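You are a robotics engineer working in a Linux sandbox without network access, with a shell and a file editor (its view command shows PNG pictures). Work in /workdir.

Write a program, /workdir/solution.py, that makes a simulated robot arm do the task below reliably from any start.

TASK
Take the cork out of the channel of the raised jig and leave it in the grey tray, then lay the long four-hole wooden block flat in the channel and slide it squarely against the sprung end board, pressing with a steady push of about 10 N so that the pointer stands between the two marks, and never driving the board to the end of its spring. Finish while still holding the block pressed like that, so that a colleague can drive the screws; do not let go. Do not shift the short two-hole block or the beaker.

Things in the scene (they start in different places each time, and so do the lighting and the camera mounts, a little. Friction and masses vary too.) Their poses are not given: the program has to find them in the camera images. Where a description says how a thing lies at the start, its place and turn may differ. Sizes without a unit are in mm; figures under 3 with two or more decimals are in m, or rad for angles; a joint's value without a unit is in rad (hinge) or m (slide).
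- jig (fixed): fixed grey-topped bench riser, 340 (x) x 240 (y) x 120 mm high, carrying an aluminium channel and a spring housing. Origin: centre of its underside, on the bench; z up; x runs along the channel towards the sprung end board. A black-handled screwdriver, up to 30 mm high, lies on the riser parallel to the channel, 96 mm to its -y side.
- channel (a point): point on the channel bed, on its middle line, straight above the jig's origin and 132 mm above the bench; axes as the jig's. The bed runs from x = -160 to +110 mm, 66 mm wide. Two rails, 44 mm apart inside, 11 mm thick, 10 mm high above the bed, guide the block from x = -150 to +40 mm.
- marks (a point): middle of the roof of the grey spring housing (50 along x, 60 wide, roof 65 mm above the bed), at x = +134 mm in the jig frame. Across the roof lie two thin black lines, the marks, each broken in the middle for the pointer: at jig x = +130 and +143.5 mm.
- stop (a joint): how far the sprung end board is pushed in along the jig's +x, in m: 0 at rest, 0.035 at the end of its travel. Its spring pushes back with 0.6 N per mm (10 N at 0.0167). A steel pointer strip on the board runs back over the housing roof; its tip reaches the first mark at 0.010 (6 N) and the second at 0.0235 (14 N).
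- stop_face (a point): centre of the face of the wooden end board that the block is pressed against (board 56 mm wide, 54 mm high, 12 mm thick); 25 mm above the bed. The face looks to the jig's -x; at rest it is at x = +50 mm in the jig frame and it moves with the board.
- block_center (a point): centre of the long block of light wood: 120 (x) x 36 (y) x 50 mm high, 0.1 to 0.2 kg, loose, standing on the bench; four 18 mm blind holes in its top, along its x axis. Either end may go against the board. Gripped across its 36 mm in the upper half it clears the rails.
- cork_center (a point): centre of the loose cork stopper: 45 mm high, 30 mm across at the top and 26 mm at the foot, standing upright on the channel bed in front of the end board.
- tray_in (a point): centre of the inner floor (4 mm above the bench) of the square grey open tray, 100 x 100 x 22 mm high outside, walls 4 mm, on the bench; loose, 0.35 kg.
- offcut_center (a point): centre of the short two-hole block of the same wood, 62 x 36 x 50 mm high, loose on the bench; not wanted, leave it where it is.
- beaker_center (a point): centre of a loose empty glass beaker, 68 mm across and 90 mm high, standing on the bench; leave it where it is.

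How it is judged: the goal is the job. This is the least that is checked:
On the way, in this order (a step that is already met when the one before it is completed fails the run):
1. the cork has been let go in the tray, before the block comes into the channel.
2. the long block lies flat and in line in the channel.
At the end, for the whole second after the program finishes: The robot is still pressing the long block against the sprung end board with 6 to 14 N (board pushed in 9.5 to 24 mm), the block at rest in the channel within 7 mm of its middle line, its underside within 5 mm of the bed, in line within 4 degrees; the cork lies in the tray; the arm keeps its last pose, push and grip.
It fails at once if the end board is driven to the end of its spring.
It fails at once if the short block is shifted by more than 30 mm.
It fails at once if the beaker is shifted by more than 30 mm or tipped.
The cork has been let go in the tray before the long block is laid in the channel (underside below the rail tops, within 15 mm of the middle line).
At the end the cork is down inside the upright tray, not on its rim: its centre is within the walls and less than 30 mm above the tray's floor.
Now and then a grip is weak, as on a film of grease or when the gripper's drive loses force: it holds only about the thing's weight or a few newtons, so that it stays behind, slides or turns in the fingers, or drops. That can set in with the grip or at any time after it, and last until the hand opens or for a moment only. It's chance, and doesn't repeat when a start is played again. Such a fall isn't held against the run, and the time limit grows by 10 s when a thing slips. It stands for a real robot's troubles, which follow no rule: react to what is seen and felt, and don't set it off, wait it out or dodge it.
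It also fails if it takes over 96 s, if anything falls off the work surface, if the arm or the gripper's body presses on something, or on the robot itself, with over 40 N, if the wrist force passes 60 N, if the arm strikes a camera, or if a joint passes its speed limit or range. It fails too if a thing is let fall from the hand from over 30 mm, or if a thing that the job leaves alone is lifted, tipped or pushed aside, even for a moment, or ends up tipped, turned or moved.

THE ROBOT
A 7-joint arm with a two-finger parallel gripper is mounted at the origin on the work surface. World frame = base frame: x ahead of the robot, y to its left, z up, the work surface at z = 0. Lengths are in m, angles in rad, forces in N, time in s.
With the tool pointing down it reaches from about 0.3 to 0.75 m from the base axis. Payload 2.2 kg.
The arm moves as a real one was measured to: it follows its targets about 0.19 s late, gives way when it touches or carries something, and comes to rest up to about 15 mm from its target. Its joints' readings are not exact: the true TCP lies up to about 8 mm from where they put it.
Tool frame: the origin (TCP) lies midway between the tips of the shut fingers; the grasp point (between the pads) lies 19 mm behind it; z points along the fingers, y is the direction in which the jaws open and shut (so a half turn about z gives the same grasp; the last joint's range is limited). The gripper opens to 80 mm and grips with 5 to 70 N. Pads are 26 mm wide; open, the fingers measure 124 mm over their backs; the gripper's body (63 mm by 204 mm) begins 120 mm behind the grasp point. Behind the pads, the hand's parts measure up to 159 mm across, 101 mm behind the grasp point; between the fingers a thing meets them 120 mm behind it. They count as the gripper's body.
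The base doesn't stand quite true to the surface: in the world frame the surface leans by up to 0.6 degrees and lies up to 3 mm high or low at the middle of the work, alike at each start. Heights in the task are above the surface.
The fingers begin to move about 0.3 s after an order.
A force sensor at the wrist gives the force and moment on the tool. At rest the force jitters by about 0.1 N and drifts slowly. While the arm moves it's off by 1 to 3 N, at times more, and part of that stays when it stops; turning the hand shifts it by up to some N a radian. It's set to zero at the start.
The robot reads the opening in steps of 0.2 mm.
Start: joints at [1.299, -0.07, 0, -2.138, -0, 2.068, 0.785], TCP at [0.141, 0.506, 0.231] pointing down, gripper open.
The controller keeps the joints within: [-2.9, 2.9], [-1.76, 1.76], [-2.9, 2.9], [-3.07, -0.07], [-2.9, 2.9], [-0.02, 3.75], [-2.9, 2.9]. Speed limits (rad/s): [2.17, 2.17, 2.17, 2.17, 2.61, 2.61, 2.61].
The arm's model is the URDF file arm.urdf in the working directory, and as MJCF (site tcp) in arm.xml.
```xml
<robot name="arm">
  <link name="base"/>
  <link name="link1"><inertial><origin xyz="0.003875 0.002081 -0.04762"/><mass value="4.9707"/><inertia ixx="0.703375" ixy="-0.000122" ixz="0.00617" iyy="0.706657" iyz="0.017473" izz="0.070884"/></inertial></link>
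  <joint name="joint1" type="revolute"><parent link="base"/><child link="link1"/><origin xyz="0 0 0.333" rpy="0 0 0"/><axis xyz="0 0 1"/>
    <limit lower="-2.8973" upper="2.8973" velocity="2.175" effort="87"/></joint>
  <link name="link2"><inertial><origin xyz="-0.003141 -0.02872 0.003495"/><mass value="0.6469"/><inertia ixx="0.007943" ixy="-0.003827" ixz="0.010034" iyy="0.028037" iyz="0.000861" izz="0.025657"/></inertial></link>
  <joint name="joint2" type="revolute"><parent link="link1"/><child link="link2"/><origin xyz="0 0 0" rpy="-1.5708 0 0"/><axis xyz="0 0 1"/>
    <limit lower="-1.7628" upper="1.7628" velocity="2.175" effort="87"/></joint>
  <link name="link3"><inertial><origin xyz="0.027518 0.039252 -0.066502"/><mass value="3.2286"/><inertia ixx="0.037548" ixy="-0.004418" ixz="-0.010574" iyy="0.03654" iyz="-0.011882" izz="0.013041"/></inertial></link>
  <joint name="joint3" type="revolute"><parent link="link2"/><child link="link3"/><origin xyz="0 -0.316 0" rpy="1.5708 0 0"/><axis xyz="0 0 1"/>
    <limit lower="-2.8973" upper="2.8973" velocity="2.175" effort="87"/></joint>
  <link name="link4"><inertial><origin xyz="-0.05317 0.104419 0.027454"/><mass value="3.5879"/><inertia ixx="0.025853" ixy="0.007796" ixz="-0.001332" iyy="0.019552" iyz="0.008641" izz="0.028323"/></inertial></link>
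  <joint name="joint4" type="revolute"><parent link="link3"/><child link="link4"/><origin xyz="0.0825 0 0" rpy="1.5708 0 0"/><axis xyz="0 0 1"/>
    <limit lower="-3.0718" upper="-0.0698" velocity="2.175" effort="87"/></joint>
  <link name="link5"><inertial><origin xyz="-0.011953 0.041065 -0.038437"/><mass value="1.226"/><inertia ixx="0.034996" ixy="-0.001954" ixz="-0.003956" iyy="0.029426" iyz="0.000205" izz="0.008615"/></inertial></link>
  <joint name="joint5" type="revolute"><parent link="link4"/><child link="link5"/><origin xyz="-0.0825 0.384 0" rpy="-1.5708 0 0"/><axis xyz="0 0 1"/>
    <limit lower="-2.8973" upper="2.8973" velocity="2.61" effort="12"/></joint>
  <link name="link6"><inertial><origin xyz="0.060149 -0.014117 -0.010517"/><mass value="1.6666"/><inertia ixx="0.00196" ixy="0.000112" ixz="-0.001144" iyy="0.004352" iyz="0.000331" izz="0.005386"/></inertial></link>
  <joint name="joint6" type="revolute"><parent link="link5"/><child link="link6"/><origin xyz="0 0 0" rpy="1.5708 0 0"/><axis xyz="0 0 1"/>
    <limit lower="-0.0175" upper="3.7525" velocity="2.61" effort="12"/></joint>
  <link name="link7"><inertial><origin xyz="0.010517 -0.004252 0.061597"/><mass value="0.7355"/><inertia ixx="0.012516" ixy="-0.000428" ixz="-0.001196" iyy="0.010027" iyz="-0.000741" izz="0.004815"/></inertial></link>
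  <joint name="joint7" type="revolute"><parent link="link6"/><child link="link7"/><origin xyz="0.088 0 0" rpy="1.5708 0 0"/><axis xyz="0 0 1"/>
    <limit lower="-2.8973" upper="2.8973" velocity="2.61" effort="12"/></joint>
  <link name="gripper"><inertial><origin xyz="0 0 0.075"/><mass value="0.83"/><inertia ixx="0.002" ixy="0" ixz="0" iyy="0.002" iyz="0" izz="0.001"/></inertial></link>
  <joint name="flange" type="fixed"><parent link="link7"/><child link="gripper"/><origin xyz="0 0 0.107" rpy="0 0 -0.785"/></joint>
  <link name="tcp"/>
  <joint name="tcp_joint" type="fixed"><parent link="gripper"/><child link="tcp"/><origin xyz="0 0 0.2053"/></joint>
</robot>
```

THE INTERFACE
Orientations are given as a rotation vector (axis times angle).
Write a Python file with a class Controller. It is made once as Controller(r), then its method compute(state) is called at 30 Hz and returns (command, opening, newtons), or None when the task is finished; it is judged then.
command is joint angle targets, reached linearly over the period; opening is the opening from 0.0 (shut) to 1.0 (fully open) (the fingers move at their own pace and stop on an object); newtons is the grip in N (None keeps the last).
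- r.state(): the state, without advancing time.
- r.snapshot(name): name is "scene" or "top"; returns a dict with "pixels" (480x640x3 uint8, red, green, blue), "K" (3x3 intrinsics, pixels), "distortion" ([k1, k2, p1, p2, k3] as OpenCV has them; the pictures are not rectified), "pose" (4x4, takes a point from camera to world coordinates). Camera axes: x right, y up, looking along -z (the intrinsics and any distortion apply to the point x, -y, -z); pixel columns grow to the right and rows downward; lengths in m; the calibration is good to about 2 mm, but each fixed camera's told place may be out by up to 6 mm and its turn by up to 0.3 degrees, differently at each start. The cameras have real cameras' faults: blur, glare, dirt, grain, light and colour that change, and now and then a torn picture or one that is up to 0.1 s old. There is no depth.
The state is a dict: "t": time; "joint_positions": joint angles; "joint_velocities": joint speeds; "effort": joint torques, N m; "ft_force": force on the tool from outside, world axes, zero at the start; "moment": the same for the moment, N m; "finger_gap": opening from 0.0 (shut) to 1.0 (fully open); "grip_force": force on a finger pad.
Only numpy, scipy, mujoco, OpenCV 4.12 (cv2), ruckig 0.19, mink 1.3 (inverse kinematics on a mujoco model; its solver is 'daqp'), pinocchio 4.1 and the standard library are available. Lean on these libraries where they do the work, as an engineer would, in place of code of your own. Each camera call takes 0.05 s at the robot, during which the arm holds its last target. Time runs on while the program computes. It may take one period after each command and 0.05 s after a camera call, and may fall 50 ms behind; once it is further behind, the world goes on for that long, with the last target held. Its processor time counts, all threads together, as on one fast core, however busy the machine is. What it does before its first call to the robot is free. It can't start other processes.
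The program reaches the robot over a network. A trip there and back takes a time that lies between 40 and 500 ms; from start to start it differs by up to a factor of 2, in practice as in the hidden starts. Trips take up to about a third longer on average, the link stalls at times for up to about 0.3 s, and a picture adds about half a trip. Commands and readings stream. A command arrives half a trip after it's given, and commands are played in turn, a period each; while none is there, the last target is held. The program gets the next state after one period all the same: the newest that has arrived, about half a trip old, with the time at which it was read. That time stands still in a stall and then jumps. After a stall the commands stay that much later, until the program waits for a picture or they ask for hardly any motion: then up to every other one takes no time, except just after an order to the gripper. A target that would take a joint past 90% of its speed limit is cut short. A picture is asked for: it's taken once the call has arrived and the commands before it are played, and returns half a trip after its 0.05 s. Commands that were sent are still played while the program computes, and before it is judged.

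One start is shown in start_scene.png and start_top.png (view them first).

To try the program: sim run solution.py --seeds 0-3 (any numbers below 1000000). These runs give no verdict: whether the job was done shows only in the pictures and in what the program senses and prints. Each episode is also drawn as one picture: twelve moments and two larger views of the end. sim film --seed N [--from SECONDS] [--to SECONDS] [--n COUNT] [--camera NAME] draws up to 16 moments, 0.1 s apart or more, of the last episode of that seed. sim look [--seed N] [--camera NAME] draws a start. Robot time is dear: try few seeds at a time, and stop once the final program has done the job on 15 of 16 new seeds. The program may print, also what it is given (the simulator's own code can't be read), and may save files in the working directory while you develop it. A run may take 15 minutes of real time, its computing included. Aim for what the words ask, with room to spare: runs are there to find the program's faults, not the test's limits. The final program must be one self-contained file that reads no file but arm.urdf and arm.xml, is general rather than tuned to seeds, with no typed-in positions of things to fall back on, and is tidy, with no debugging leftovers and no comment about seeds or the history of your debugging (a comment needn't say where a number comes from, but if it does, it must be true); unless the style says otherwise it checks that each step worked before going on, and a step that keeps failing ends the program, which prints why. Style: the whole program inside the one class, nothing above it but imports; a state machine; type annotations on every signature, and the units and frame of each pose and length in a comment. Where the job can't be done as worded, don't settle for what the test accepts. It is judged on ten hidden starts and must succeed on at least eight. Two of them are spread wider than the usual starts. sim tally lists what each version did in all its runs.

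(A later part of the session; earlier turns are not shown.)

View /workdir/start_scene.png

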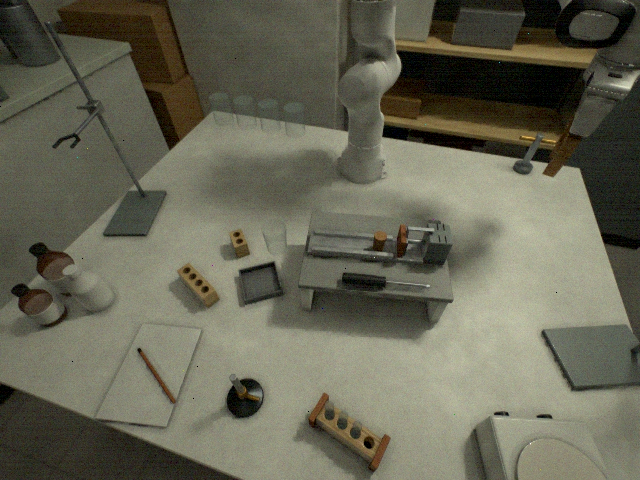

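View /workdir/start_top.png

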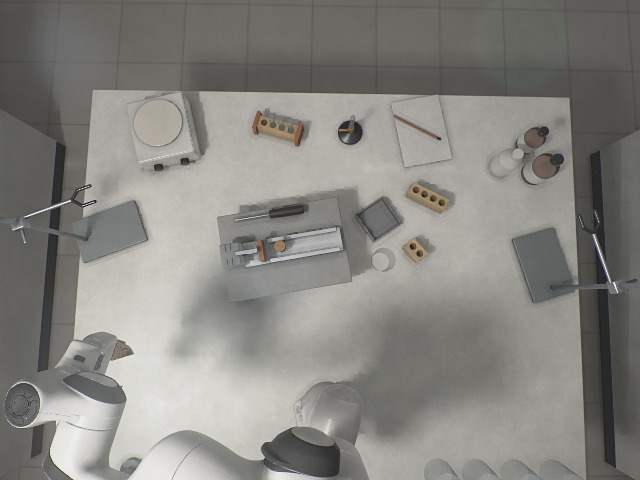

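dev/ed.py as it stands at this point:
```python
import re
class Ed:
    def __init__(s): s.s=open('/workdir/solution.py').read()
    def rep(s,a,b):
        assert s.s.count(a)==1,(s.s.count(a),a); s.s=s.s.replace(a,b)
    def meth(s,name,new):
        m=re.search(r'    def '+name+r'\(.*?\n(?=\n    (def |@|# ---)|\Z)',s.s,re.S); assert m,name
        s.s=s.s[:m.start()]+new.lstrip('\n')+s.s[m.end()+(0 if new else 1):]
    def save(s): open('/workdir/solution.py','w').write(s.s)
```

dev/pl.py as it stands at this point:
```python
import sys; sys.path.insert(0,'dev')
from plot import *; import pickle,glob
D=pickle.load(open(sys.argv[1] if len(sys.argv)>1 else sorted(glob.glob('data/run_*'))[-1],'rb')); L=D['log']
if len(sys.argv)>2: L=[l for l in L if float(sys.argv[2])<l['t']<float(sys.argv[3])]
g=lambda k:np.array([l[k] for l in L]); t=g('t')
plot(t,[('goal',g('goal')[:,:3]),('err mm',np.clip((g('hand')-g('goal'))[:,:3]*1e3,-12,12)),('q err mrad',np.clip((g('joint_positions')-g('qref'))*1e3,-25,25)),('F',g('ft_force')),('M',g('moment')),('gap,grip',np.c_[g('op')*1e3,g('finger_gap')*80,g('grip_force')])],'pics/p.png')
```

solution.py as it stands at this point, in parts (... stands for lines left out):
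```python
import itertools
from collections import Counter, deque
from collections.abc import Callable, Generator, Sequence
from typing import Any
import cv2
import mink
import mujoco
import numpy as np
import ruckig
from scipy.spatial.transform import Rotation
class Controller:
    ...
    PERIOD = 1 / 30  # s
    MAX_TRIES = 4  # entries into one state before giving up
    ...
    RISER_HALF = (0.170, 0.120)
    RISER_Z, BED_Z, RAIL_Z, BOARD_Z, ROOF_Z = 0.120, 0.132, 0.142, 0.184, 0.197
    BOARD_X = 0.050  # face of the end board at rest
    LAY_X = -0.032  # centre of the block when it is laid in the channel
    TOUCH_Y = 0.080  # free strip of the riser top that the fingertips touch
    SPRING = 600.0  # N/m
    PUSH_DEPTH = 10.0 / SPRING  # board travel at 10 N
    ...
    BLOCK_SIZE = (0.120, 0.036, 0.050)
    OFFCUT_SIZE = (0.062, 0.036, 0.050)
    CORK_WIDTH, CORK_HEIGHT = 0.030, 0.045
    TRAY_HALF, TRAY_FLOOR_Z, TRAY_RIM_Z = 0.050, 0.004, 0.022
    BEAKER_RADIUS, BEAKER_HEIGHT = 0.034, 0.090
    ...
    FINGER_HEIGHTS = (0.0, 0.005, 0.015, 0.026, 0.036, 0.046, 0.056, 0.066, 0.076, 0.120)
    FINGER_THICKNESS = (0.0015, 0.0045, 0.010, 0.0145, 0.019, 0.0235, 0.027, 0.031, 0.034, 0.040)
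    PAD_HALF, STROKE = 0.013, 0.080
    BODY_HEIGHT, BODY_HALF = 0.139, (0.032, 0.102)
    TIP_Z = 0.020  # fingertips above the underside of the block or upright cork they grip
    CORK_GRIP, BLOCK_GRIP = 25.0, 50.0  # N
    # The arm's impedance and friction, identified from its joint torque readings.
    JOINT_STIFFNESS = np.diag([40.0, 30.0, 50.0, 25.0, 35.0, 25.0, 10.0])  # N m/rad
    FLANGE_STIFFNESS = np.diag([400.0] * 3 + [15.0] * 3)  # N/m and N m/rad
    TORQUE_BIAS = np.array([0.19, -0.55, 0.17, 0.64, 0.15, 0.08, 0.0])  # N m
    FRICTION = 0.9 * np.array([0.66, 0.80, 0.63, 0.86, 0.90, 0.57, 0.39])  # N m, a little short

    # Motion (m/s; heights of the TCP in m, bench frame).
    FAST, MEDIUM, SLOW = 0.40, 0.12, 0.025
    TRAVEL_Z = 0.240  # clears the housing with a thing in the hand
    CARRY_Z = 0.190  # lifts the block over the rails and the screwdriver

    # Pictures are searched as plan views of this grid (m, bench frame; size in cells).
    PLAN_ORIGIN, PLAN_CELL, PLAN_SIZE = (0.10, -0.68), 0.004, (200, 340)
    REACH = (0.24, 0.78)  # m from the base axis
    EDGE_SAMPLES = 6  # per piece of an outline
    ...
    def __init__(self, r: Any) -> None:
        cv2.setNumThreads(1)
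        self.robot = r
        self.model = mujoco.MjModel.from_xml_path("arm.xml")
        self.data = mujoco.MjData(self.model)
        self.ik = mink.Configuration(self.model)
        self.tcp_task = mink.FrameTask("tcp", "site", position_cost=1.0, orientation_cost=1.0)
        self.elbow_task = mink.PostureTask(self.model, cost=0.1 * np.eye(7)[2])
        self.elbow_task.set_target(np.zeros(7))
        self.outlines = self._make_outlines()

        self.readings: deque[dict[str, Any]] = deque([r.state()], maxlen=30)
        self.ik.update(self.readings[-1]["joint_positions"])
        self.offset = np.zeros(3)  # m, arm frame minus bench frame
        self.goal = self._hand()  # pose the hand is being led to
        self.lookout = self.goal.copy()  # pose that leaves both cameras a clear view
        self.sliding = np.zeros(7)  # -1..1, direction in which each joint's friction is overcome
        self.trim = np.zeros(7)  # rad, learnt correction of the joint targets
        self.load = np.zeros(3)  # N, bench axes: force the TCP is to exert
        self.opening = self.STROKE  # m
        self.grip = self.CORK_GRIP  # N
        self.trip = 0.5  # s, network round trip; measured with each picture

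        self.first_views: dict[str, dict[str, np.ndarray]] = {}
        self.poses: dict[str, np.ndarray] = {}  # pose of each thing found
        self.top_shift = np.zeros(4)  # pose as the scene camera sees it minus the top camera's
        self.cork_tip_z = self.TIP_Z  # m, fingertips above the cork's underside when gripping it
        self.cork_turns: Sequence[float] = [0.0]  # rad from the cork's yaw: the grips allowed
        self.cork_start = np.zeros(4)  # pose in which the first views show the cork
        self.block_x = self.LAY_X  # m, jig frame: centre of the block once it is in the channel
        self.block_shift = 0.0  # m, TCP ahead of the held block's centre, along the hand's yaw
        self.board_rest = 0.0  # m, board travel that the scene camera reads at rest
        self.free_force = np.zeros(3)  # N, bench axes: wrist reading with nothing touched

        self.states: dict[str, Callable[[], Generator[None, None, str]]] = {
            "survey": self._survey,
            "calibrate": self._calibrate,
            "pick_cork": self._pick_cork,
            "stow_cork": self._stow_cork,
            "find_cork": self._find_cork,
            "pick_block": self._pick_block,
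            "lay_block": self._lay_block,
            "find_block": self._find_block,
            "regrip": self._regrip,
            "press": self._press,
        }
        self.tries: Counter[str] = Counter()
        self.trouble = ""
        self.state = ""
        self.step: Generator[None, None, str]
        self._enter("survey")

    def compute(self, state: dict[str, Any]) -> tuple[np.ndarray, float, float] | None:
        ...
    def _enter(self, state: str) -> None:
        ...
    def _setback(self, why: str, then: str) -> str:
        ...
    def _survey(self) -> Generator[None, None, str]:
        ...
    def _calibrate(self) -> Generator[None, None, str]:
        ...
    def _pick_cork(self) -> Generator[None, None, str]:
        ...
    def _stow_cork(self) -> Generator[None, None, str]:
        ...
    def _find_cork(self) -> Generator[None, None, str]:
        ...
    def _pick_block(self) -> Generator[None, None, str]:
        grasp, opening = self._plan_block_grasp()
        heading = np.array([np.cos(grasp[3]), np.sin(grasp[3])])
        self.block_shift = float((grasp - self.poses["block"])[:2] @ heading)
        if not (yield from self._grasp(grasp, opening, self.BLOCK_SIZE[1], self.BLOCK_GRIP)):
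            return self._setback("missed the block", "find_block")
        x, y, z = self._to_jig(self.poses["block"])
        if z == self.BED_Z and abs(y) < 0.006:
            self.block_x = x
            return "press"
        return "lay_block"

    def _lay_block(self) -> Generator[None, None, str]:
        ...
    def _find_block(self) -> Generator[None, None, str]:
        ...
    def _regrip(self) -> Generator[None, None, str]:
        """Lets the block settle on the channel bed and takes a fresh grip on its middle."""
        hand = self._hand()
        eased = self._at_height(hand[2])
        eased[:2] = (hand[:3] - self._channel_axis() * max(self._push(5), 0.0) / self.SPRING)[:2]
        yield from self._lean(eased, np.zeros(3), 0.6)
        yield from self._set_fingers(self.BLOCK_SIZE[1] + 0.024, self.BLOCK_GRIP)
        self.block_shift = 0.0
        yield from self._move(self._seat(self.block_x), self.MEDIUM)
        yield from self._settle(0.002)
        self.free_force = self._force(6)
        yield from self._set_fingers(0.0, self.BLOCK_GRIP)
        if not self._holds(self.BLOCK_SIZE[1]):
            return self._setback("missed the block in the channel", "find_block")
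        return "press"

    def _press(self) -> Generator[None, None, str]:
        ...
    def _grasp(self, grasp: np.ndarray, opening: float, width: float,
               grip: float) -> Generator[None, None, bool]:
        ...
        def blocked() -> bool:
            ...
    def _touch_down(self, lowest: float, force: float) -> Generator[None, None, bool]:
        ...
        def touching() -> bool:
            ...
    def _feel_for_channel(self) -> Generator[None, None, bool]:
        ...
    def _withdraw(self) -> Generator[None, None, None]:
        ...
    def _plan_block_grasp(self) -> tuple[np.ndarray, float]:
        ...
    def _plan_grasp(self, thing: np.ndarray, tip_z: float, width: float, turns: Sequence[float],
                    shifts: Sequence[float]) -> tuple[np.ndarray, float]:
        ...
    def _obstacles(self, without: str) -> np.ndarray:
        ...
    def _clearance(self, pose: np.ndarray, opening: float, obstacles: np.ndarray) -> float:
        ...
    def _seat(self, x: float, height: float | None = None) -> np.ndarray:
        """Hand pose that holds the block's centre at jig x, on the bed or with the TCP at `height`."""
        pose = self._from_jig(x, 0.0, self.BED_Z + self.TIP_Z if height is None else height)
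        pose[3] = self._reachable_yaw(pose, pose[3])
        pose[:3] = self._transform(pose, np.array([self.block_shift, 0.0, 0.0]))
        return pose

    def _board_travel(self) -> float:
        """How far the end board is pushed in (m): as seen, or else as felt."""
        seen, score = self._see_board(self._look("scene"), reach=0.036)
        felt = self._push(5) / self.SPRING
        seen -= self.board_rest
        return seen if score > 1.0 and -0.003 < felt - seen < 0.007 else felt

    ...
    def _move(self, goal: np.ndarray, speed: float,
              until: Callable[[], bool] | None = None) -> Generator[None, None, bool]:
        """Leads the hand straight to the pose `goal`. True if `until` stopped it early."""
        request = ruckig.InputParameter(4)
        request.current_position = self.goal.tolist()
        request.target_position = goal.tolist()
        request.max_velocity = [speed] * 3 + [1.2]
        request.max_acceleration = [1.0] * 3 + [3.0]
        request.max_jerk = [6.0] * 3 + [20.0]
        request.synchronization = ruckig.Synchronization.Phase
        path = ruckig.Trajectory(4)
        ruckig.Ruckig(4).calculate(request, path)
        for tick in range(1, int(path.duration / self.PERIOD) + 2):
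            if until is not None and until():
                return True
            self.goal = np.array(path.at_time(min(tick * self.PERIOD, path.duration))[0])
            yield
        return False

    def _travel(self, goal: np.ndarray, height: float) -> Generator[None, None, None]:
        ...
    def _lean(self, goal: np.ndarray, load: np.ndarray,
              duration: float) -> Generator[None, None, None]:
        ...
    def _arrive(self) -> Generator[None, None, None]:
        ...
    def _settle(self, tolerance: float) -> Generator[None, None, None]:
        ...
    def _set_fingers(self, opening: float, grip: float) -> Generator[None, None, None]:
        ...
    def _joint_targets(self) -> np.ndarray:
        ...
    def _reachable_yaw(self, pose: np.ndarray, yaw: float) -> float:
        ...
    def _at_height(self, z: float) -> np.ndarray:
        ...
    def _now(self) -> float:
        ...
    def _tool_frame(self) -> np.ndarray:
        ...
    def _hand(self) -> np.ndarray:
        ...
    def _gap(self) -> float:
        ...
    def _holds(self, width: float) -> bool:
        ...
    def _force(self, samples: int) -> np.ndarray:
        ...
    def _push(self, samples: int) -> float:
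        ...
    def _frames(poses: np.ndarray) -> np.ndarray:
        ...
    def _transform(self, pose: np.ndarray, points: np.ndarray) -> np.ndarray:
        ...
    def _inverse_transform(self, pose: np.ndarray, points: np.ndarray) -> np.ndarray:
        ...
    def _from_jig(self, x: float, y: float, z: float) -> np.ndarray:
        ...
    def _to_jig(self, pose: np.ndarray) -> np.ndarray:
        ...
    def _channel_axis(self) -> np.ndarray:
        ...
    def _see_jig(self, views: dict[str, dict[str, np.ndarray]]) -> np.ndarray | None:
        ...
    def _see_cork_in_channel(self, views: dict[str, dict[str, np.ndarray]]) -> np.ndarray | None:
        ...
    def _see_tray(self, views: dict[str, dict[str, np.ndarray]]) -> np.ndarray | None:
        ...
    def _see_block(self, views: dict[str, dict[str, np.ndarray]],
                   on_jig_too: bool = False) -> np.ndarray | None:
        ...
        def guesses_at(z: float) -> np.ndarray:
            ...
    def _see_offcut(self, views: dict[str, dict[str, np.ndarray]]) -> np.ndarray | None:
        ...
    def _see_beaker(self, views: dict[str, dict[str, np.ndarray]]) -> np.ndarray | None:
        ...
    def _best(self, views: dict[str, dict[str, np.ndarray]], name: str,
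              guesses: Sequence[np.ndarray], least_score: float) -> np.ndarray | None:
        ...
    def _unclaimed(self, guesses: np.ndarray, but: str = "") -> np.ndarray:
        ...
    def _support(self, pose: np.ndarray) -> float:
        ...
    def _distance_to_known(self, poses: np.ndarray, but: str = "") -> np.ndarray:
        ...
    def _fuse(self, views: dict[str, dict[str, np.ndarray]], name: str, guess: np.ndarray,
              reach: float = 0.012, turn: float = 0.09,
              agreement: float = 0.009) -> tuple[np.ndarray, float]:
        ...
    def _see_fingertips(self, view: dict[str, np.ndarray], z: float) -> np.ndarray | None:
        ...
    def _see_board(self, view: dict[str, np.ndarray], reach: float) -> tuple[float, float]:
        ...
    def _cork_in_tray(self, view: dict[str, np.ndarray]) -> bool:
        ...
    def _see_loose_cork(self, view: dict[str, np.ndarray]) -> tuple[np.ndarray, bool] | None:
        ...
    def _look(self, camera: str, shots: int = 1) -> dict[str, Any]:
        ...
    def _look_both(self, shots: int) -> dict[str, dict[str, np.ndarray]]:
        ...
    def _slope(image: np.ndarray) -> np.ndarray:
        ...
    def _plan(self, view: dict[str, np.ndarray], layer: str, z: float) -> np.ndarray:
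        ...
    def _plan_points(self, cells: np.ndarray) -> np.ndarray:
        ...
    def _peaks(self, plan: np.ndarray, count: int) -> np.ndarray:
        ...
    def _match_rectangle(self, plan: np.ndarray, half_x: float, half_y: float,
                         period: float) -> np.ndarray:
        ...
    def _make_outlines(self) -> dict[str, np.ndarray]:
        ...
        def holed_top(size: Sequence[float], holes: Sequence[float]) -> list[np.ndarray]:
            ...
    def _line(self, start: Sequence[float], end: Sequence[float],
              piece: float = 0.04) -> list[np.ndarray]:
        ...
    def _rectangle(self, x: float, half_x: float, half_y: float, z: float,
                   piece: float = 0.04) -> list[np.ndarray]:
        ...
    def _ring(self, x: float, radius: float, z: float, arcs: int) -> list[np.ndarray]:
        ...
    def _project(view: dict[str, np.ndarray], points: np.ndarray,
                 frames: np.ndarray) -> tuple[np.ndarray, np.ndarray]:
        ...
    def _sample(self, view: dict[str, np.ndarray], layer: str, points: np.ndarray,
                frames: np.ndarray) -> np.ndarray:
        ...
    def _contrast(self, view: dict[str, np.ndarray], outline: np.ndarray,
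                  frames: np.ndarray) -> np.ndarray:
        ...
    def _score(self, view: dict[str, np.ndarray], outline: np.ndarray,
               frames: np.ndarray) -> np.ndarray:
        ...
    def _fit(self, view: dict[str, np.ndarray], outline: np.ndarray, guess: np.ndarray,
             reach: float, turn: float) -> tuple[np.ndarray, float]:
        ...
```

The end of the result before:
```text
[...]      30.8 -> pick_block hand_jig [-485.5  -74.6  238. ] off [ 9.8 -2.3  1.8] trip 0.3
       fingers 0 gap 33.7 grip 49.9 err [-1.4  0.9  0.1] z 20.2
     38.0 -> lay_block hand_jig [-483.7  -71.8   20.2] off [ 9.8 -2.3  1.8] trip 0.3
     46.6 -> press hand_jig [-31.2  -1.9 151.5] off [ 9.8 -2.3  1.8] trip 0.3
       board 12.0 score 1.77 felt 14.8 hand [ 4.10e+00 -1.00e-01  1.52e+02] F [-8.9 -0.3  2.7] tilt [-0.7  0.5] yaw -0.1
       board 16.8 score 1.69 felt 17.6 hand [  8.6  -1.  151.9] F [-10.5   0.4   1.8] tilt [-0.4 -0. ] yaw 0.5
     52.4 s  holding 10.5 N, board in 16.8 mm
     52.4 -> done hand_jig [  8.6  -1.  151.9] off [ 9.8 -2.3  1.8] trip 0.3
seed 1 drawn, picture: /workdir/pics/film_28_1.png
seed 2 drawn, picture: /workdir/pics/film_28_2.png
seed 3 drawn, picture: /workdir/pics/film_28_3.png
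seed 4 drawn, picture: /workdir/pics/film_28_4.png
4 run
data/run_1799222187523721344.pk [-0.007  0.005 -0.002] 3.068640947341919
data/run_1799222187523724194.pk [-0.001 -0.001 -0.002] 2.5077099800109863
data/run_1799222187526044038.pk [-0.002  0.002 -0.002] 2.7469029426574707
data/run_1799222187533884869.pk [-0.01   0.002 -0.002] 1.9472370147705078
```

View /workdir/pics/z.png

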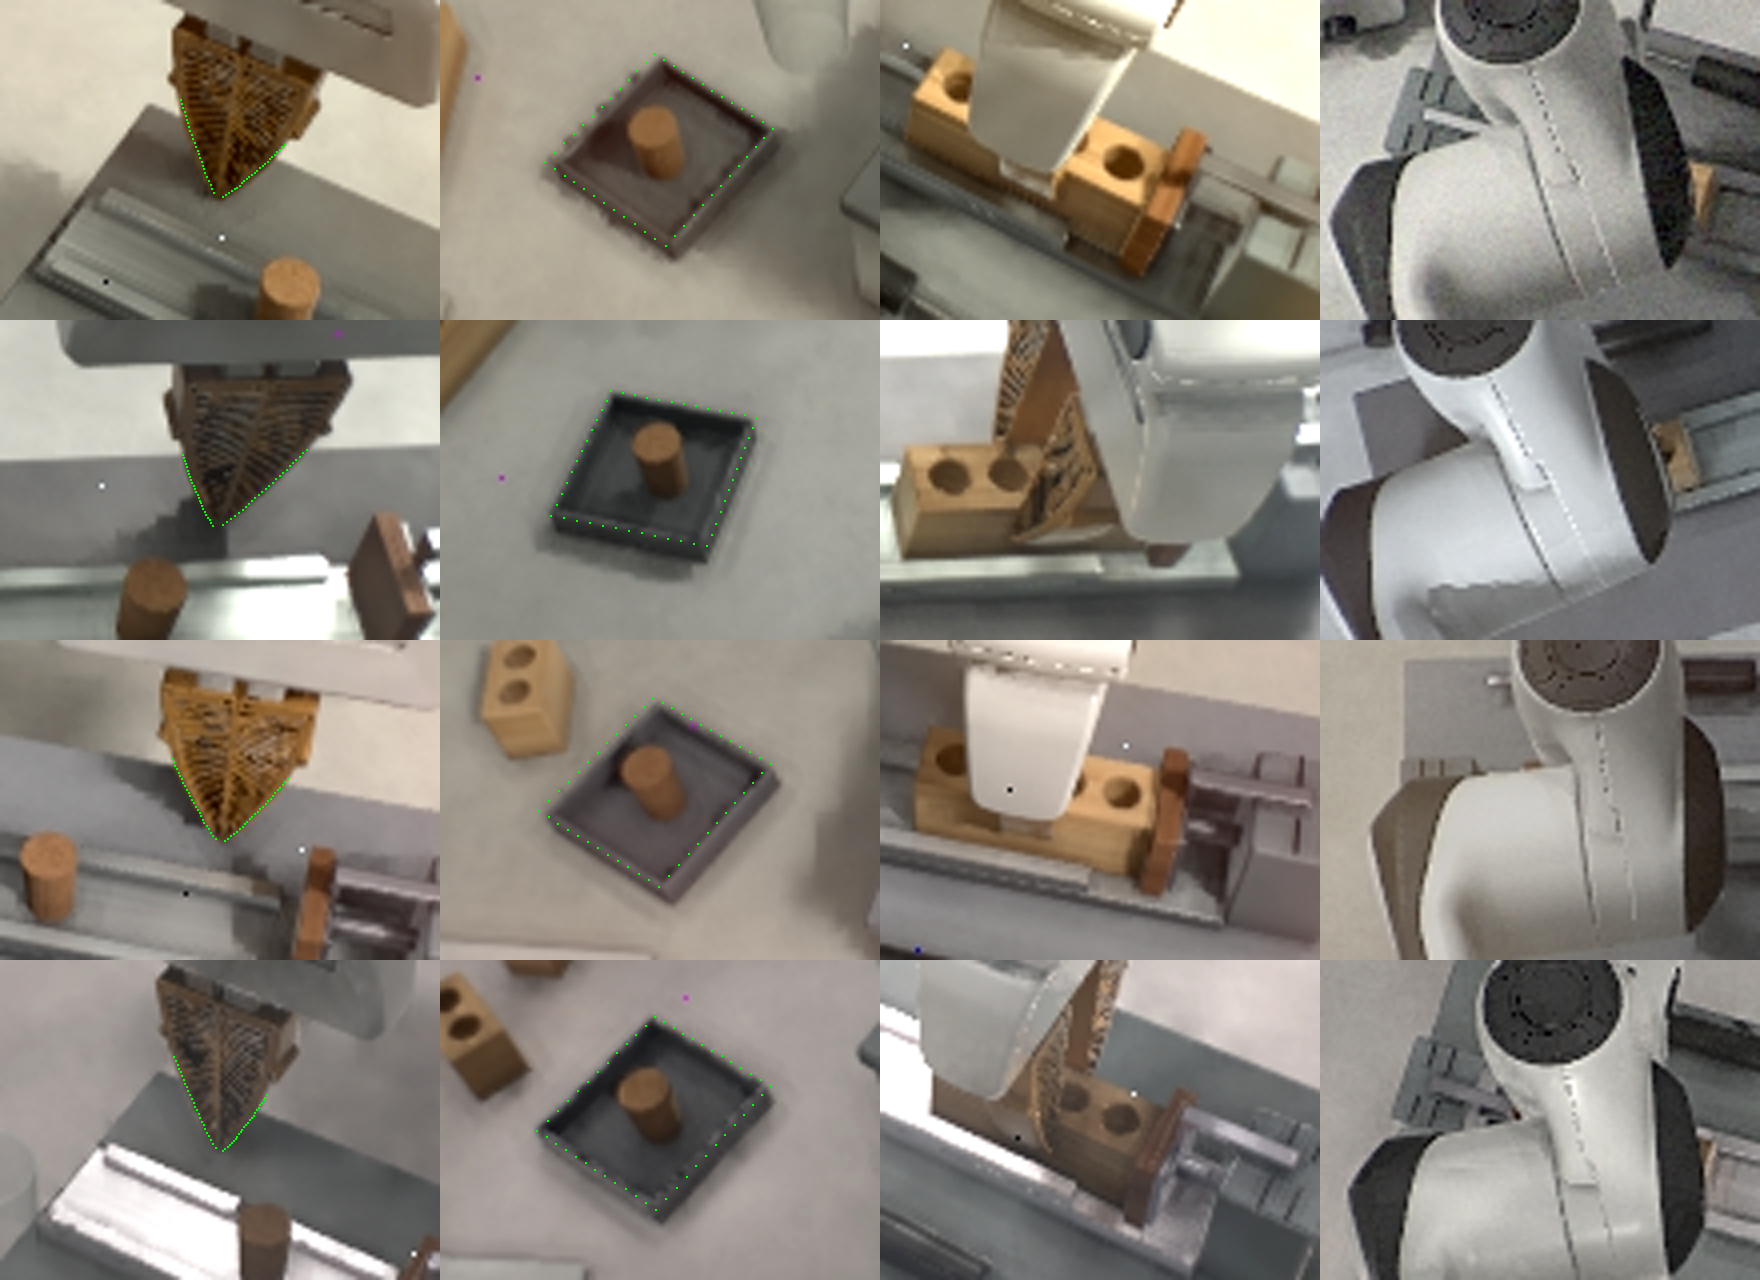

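```bash
cd /workdir; python - <<'E'
import sys,glob,pickle,numpy as np; sys.path.insert(0,'dev')
for f in sorted(glob.glob('data/run_*')):
    L=pickle.load(open(f,'rb'))['log']; v=np.abs([l['joint_velocities'] for l in L]); print(v.max(0).round(2), [L[i]['phase'] for i in [v.max(1).argmax()]])
from ed import Ed
e=Ed()
e.rep("score > 1.0 and -0.003 < felt - seen < 0.007","score > 1.4 and -0.002 < felt - seen < 0.005")
e.rep("[speed] * 3 + [1.2]","[speed] * 3 + [0.9]")
e.rep("FAST, MEDIUM, SLOW = 0.40,","FAST, MEDIUM, SLOW = 0.35,")
e.rep("""        self.board_rest = 0.0""","""        self.block_tip_z = self.TIP_Z  # m, fingertips above the held block's underside
        self.board_rest = 0.0""")
e.rep("""        x, y, z = self._to_jig(self.poses["block"])
""","""        x, y, z = self._to_jig(self.poses["block"])
        self.block_tip_z = self._hand()[2] - z
""")
e.rep("self.BED_Z + self.TIP_Z if height is None else height","self.BED_Z + self.block_tip_z if height is None else height")
e.rep("""        self.block_shift = 0.0
        yield""","""        self.block_shift, self.block_tip_z = 0.0, self.TIP_Z
        yield""")
e.save()
E
cat > dev/inj.sh <<'E'
# usage: inj.sh seed name 'python expr config'
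cd /workdir; cat solution.py dev/tail.py > dev/inj_$2.py; cat >> dev/inj_$2.py <<EOF
CFG=dict($3)
_L=Controller
class Controller(_L):
    fired=None; weak=False; n=0
    def _feel_for_channel(s):
        j=s.poses['jig'].copy(); print('   feel: start hand',(s._to_jig(s._hand())*1e3).round(1))
        r=yield from super()._feel_for_channel()
        print('   feel',r,'moved',(s._inverse_transform(j,s.poses['jig'][:3])*1e3).round(1),'hand',(s._to_jig(s._hand())*1e3).round(1)); return r
    def _lay_block(s):
        if 'side' in CFG and s.tries['lay_block']==1: s.poses['jig'][:3]=s._from_jig(0,CFG['side'],0)[:3]
        return (yield from super()._lay_block())
    def _see_loose_cork(s,v):
        r=super()._see_loose_cork(v); print('   loose',r); return r
    def compute(s,st):
        if s.weak: st=dict(st,grip_force=s.grip)
        out=super().compute(st)
        if out is None or 'phase' not in CFG: return out
        q,o,g=out
        if s.state==CFG['phase']: s.n+=1
        if s.fired is None and s.n>CFG['tick']: s.fired=0; s.weak=CFG.get('weak',False); print('   inject',round(s._now(),1))
        if s.fired is not None:
            s.fired+=1
            if s.weak and o>0: s.weak=False
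            if s.weak: g=5.
            elif not CFG.get('weak') and s.fired<14: o=CFG['open']/.08
        return q,o,g
EOF
sim run dev/inj_$2.py --seeds $1 > data/inj_$2.txt 2>&1
E
sh dev/inj.sh 5 a "phase='stow_cork',tick=3,open=.036"; sh dev/inj.sh 6 b "phase='lay_block',tick=35,open=.042"; sh dev/inj.sh 7 c "phase='press',tick=1,weak=True,side=.009"; cat data/inj_[abc].txt
```

```text
[1.07 0.93 0.08 1.27 0.03 0.78 2.12] ['calibrate']
[0.88 0.52 0.05 0.63 0.02 0.82 1.18] ['pick_cork']
[1.1  0.66 0.08 0.54 0.02 0.96 1.56] ['stow_cork']
[1.21 0.73 0.07 0.85 0.02 0.97 1.34] ['stow_cork']
[1.05 0.67 0.07 0.78 0.02 0.82 2.11] ['calibrate']
seed 5: ran (78.18 s, 1.01 s of it while the program computed)
  peaks (forces smoothed over 0.04 s; joint_speed as a share of its limit): {'wrist_N': 14.18, 'joint_speed': 0.48}
  printed:
      0.0 -> survey hand_jig  off [0. 0. 0.] trip 0.5
    /workdir/data/run_1799222277833367456.pk
      2.0 -> calibrate hand_jig [303.5 364.6 230.8] off [0. 0. 0.] trip 0.34
      9.9 -> pick_cork hand_jig [ -5.4  86.2 120. ] off [7.5 1.9 1.9] trip 0.33
       fingers 0 gap 25.7 grip 25.0 err [ 0.4 -0.9 -1. ] z 151.1
     18.7 -> stow_cork hand_jig [-84.7  -1.2 162.2] off [7.5 1.9 1.9] trip 0.33
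       inject 18.8
     20.1 s  stow_cork: the cork slipped out
     20.1 -> find_cork hand_jig [-280.3 -112.7  243.5] off [7.5 1.9 1.9] trip 0.33
       fingers 36 gap 0.7 grip 0.0 err [-45.8  87.9   3.5] z 237.0
       loose (array([0.44095588, 0.07655882, 0.132     , 1.46066264]), True)
     25.3 -> pick_cork hand_jig [304.3 365.1 238.6] off [7.5 1.9 1.9] trip 0.33
       fingers 0 gap 23.8 grip 24.9 err [-0.8  0.1 -0.5] z 143.5
     34.3 -> stow_cork hand_jig [-77.2   5.1 163.6] off [7.5 1.9 1.9] trip 0.33
       fingers 46 gap 46.1 grip 0.0 err [-1.1 -3.2  4. ] z 11.3
     45.1 -> pick_block hand_jig [-534.8 -203.5  239.2] off [7.5 1.9 1.9] trip 0.33
       fingers 0 gap 33.2 grip 50.0 err [-2.3  1.3  0.1] z 20.1
     52.0 -> lay_block hand_jig [-530.3 -202.2   20.1] off [7.5 1.9 1.9] trip 0.33
       feel: start hand [-31.2  -2.9 161.3]
       feel True moved [-0.   3.6  0. ] hand [-31.6  -0.6 151.7]
     66.4 -> press hand_jig [-31.6  -0.6 151.7] off [7.5 1.9 1.9] trip 0.33
       board 9.3 score 2.38 felt 11.8 hand [ 8.500e+00 -1.000e-01  1.518e+02] F [-7.1  0.   2.8] tilt [-0.3  0.5] yaw -0.2
       board 13.8 score 2.48 felt 14.9 hand [ 13.5  -0.6 152.3] F [-9.  -1.  -1.5] tilt [-0. -0.] yaw 0.3
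       board 19.5 score 2.31 felt 20.0 hand [ 18.6  -0.9 151.9] F [-12.    0.1   1.4] tilt [ 0.  -0.2] yaw 0.5
       board 18.3 score 2.25 felt 18.6 hand [ 17.7  -1.  151.8] F [-11.1   1.    2.5] tilt [ 0.  -0.1] yaw 0.4
     75.6 s  holding 11.1 N, board in 18.3 mm
     75.6 -> done hand_jig [ 17.7  -1.  151.8] off [7.5 1.9 1.9] trip 0.33
seed 5 drawn, picture: /workdir/pics/film_29_5.png
1 run
seed 6: ran (58.35 s, 1.87 s of it while the program computed)
  peaks (forces smoothed over 0.04 s; joint_speed as a share of its limit): {'wrist_N': 14.75, 'joint_speed': 0.5}
  printed:
      0.0 -> survey hand_jig  off [0. 0. 0.] trip 0.5
    /workdir/data/run_1799222366023089759.pk
      2.2 -> calibrate hand_jig [299.2 386.7 230.8] off [0. 0. 0.] trip 0.27
     10.0 -> pick_cork hand_jig [-101.7   84.1  120. ] off [ 4.5 -1.1  1.8] trip 0.27
       fingers 0 gap 25.7 grip 25.0 err [-0.3  0.5  2.5] z 154.5
     20.0 -> stow_cork hand_jig [ 10.1  -2.8 161. ] off [ 4.5 -1.1  1.8] trip 0.27
       fingers 46 gap 46.1 grip 0.0 err [ 0.2 -0.   4. ] z 24.8
     31.2 -> pick_block hand_jig [-427.8  -61.1  238.3] off [ 4.5 -1.1  1.8] trip 0.27
       fingers 0 gap 33.7 grip 49.8 err [-2.6  0.4 -1.8] z 18.2
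     38.5 -> lay_block hand_jig [-425.9  -57.6   18.2] off [ 4.5 -1.1  1.8] trip 0.27
       inject 39.7
     44.3 s  lay_block: the block slipped out
     44.3 -> find_block hand_jig [-31.7  -0.6 180.1] off [ 4.5 -1.1  1.8] trip 0.27
       fingers 16 gap 16.5 grip 0.0 err [0.6 0.3 0.1] z 180.5
     49.9 s  find_block: cannot see the block lying with its holes up
     49.9 -> find_block hand_jig [299.8 388.4 239. ] off [ 4.5 -1.1  1.8] trip 0.27
     51.7 s  find_block: cannot see the block lying with its holes up
     51.7 -> find_block hand_jig [299.8 388.4 239. ] off [ 4.5 -1.1  1.8] trip 0.27
     53.5 s  find_block: cannot see the block lying with its holes up
     53.5 -> find_block hand_jig [299.8 388.4 239. ] off [ 4.5 -1.1  1.8] trip 0.27
     55.5 s  find_block: cannot see the block lying with its holes up
     55.5 -> find_block hand_jig [299.8 388.4 239. ] off [ 4.5 -1.1  1.8] trip 0.27
     55.5 s  giving up: cannot see the block lying with its holes up
seed 6 drawn, picture: /workdir/pics/film_30_6.png
1 run
seed 7: ran (60.71 s, 0.72 s of it while the program computed)
  peaks (forces smoothed over 0.04 s; joint_speed as a share of its limit): {'wrist_N': 10.42, 'joint_speed': 0.42}
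  printed:
      0.0 -> survey hand_jig  off [0. 0. 0.] trip 0.5
    /workdir/data/run_1799222437938003410.pk
      1.5 -> calibrate hand_jig [290.8 479.1 230.8] off [0. 0. 0.] trip 0.21
      8.8 -> pick_cork hand_jig [ -1.4  88.4 120. ] off [ 9.  -2.6  1.7] trip 0.21
       fingers 0 gap 25.7 grip 25.0 err [-1.   0.1 -0.3] z 151.7
     18.5 -> stow_cork hand_jig [-59.5   0.7 184.6] off [ 9.  -2.6  1.7] trip 0.21
       fingers 46 gap 46.1 grip 0.0 err [-0.7 -3.4  4. ] z 19.1
     28.1 -> pick_block hand_jig [-470.5  -20.3  238.9] off [ 9.  -2.6  1.7] trip 0.21
       fingers 0 gap 33.7 grip 50.0 err [-1.5  0.9  0.1] z 20.1
     34.2 -> lay_block hand_jig [-466.8  -18.9   20.1] off [ 9.  -2.6  1.7] trip 0.21
       feel: start hand [-31.4  -1.7 161.6]
       feel True moved [-0.  -6.5  0. ] hand [-32.2  -0.6 151.9]
     47.3 -> press hand_jig [-32.2  -0.6 151.9] off [ 9.  -2.6  1.7] trip 0.21
       inject 47.3
       board 9.6 score 2.45 felt 11.3 hand [  4.5  -0.5 152. ] F [-6.8  0.2  2.9] tilt [-0.4  0.4] yaw -0.2
     50.4 s  press: the grip does not carry the push
     50.4 -> regrip hand_jig [  4.5  -0.5 152. ] off [ 9.  -2.6  1.7] trip 0.21
       fingers 60 gap 59.9 grip 0.0 err [ 2.1  9.3 -0. ] z 151.5
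       fingers 0 gap 33.7 grip 49.9 err [-0.1  1.8  0. ] z 152.1
     54.5 -> press hand_jig [ -8.5   0.2 152.1] off [ 9.  -2.6  1.7] trip 0.21
       board 11.7 score 2.39 felt 13.6 hand [  5.3   1.8 152.4] F [-8.2 -0.3  1. ] tilt [-0.1  0.5] yaw -0.1
       board 17.4 score 2.35 felt 17.2 hand [ 11.1   1.3 152.4] F [-10.3  -0.5  -0.7] tilt [0.3 0. ] yaw 0.3
     58.5 s  holding 10.3 N, board in 17.4 mm
     58.5 -> done hand_jig [ 11.1   1.3 152.4] off [ 9.  -2.6  1.7] trip 0.21
seed 7 drawn, picture: /workdir/pics/film_31_7.png
1 run
```

View /workdir/pics/film_30_6.png

View /workdir/pics/film_29_5.png

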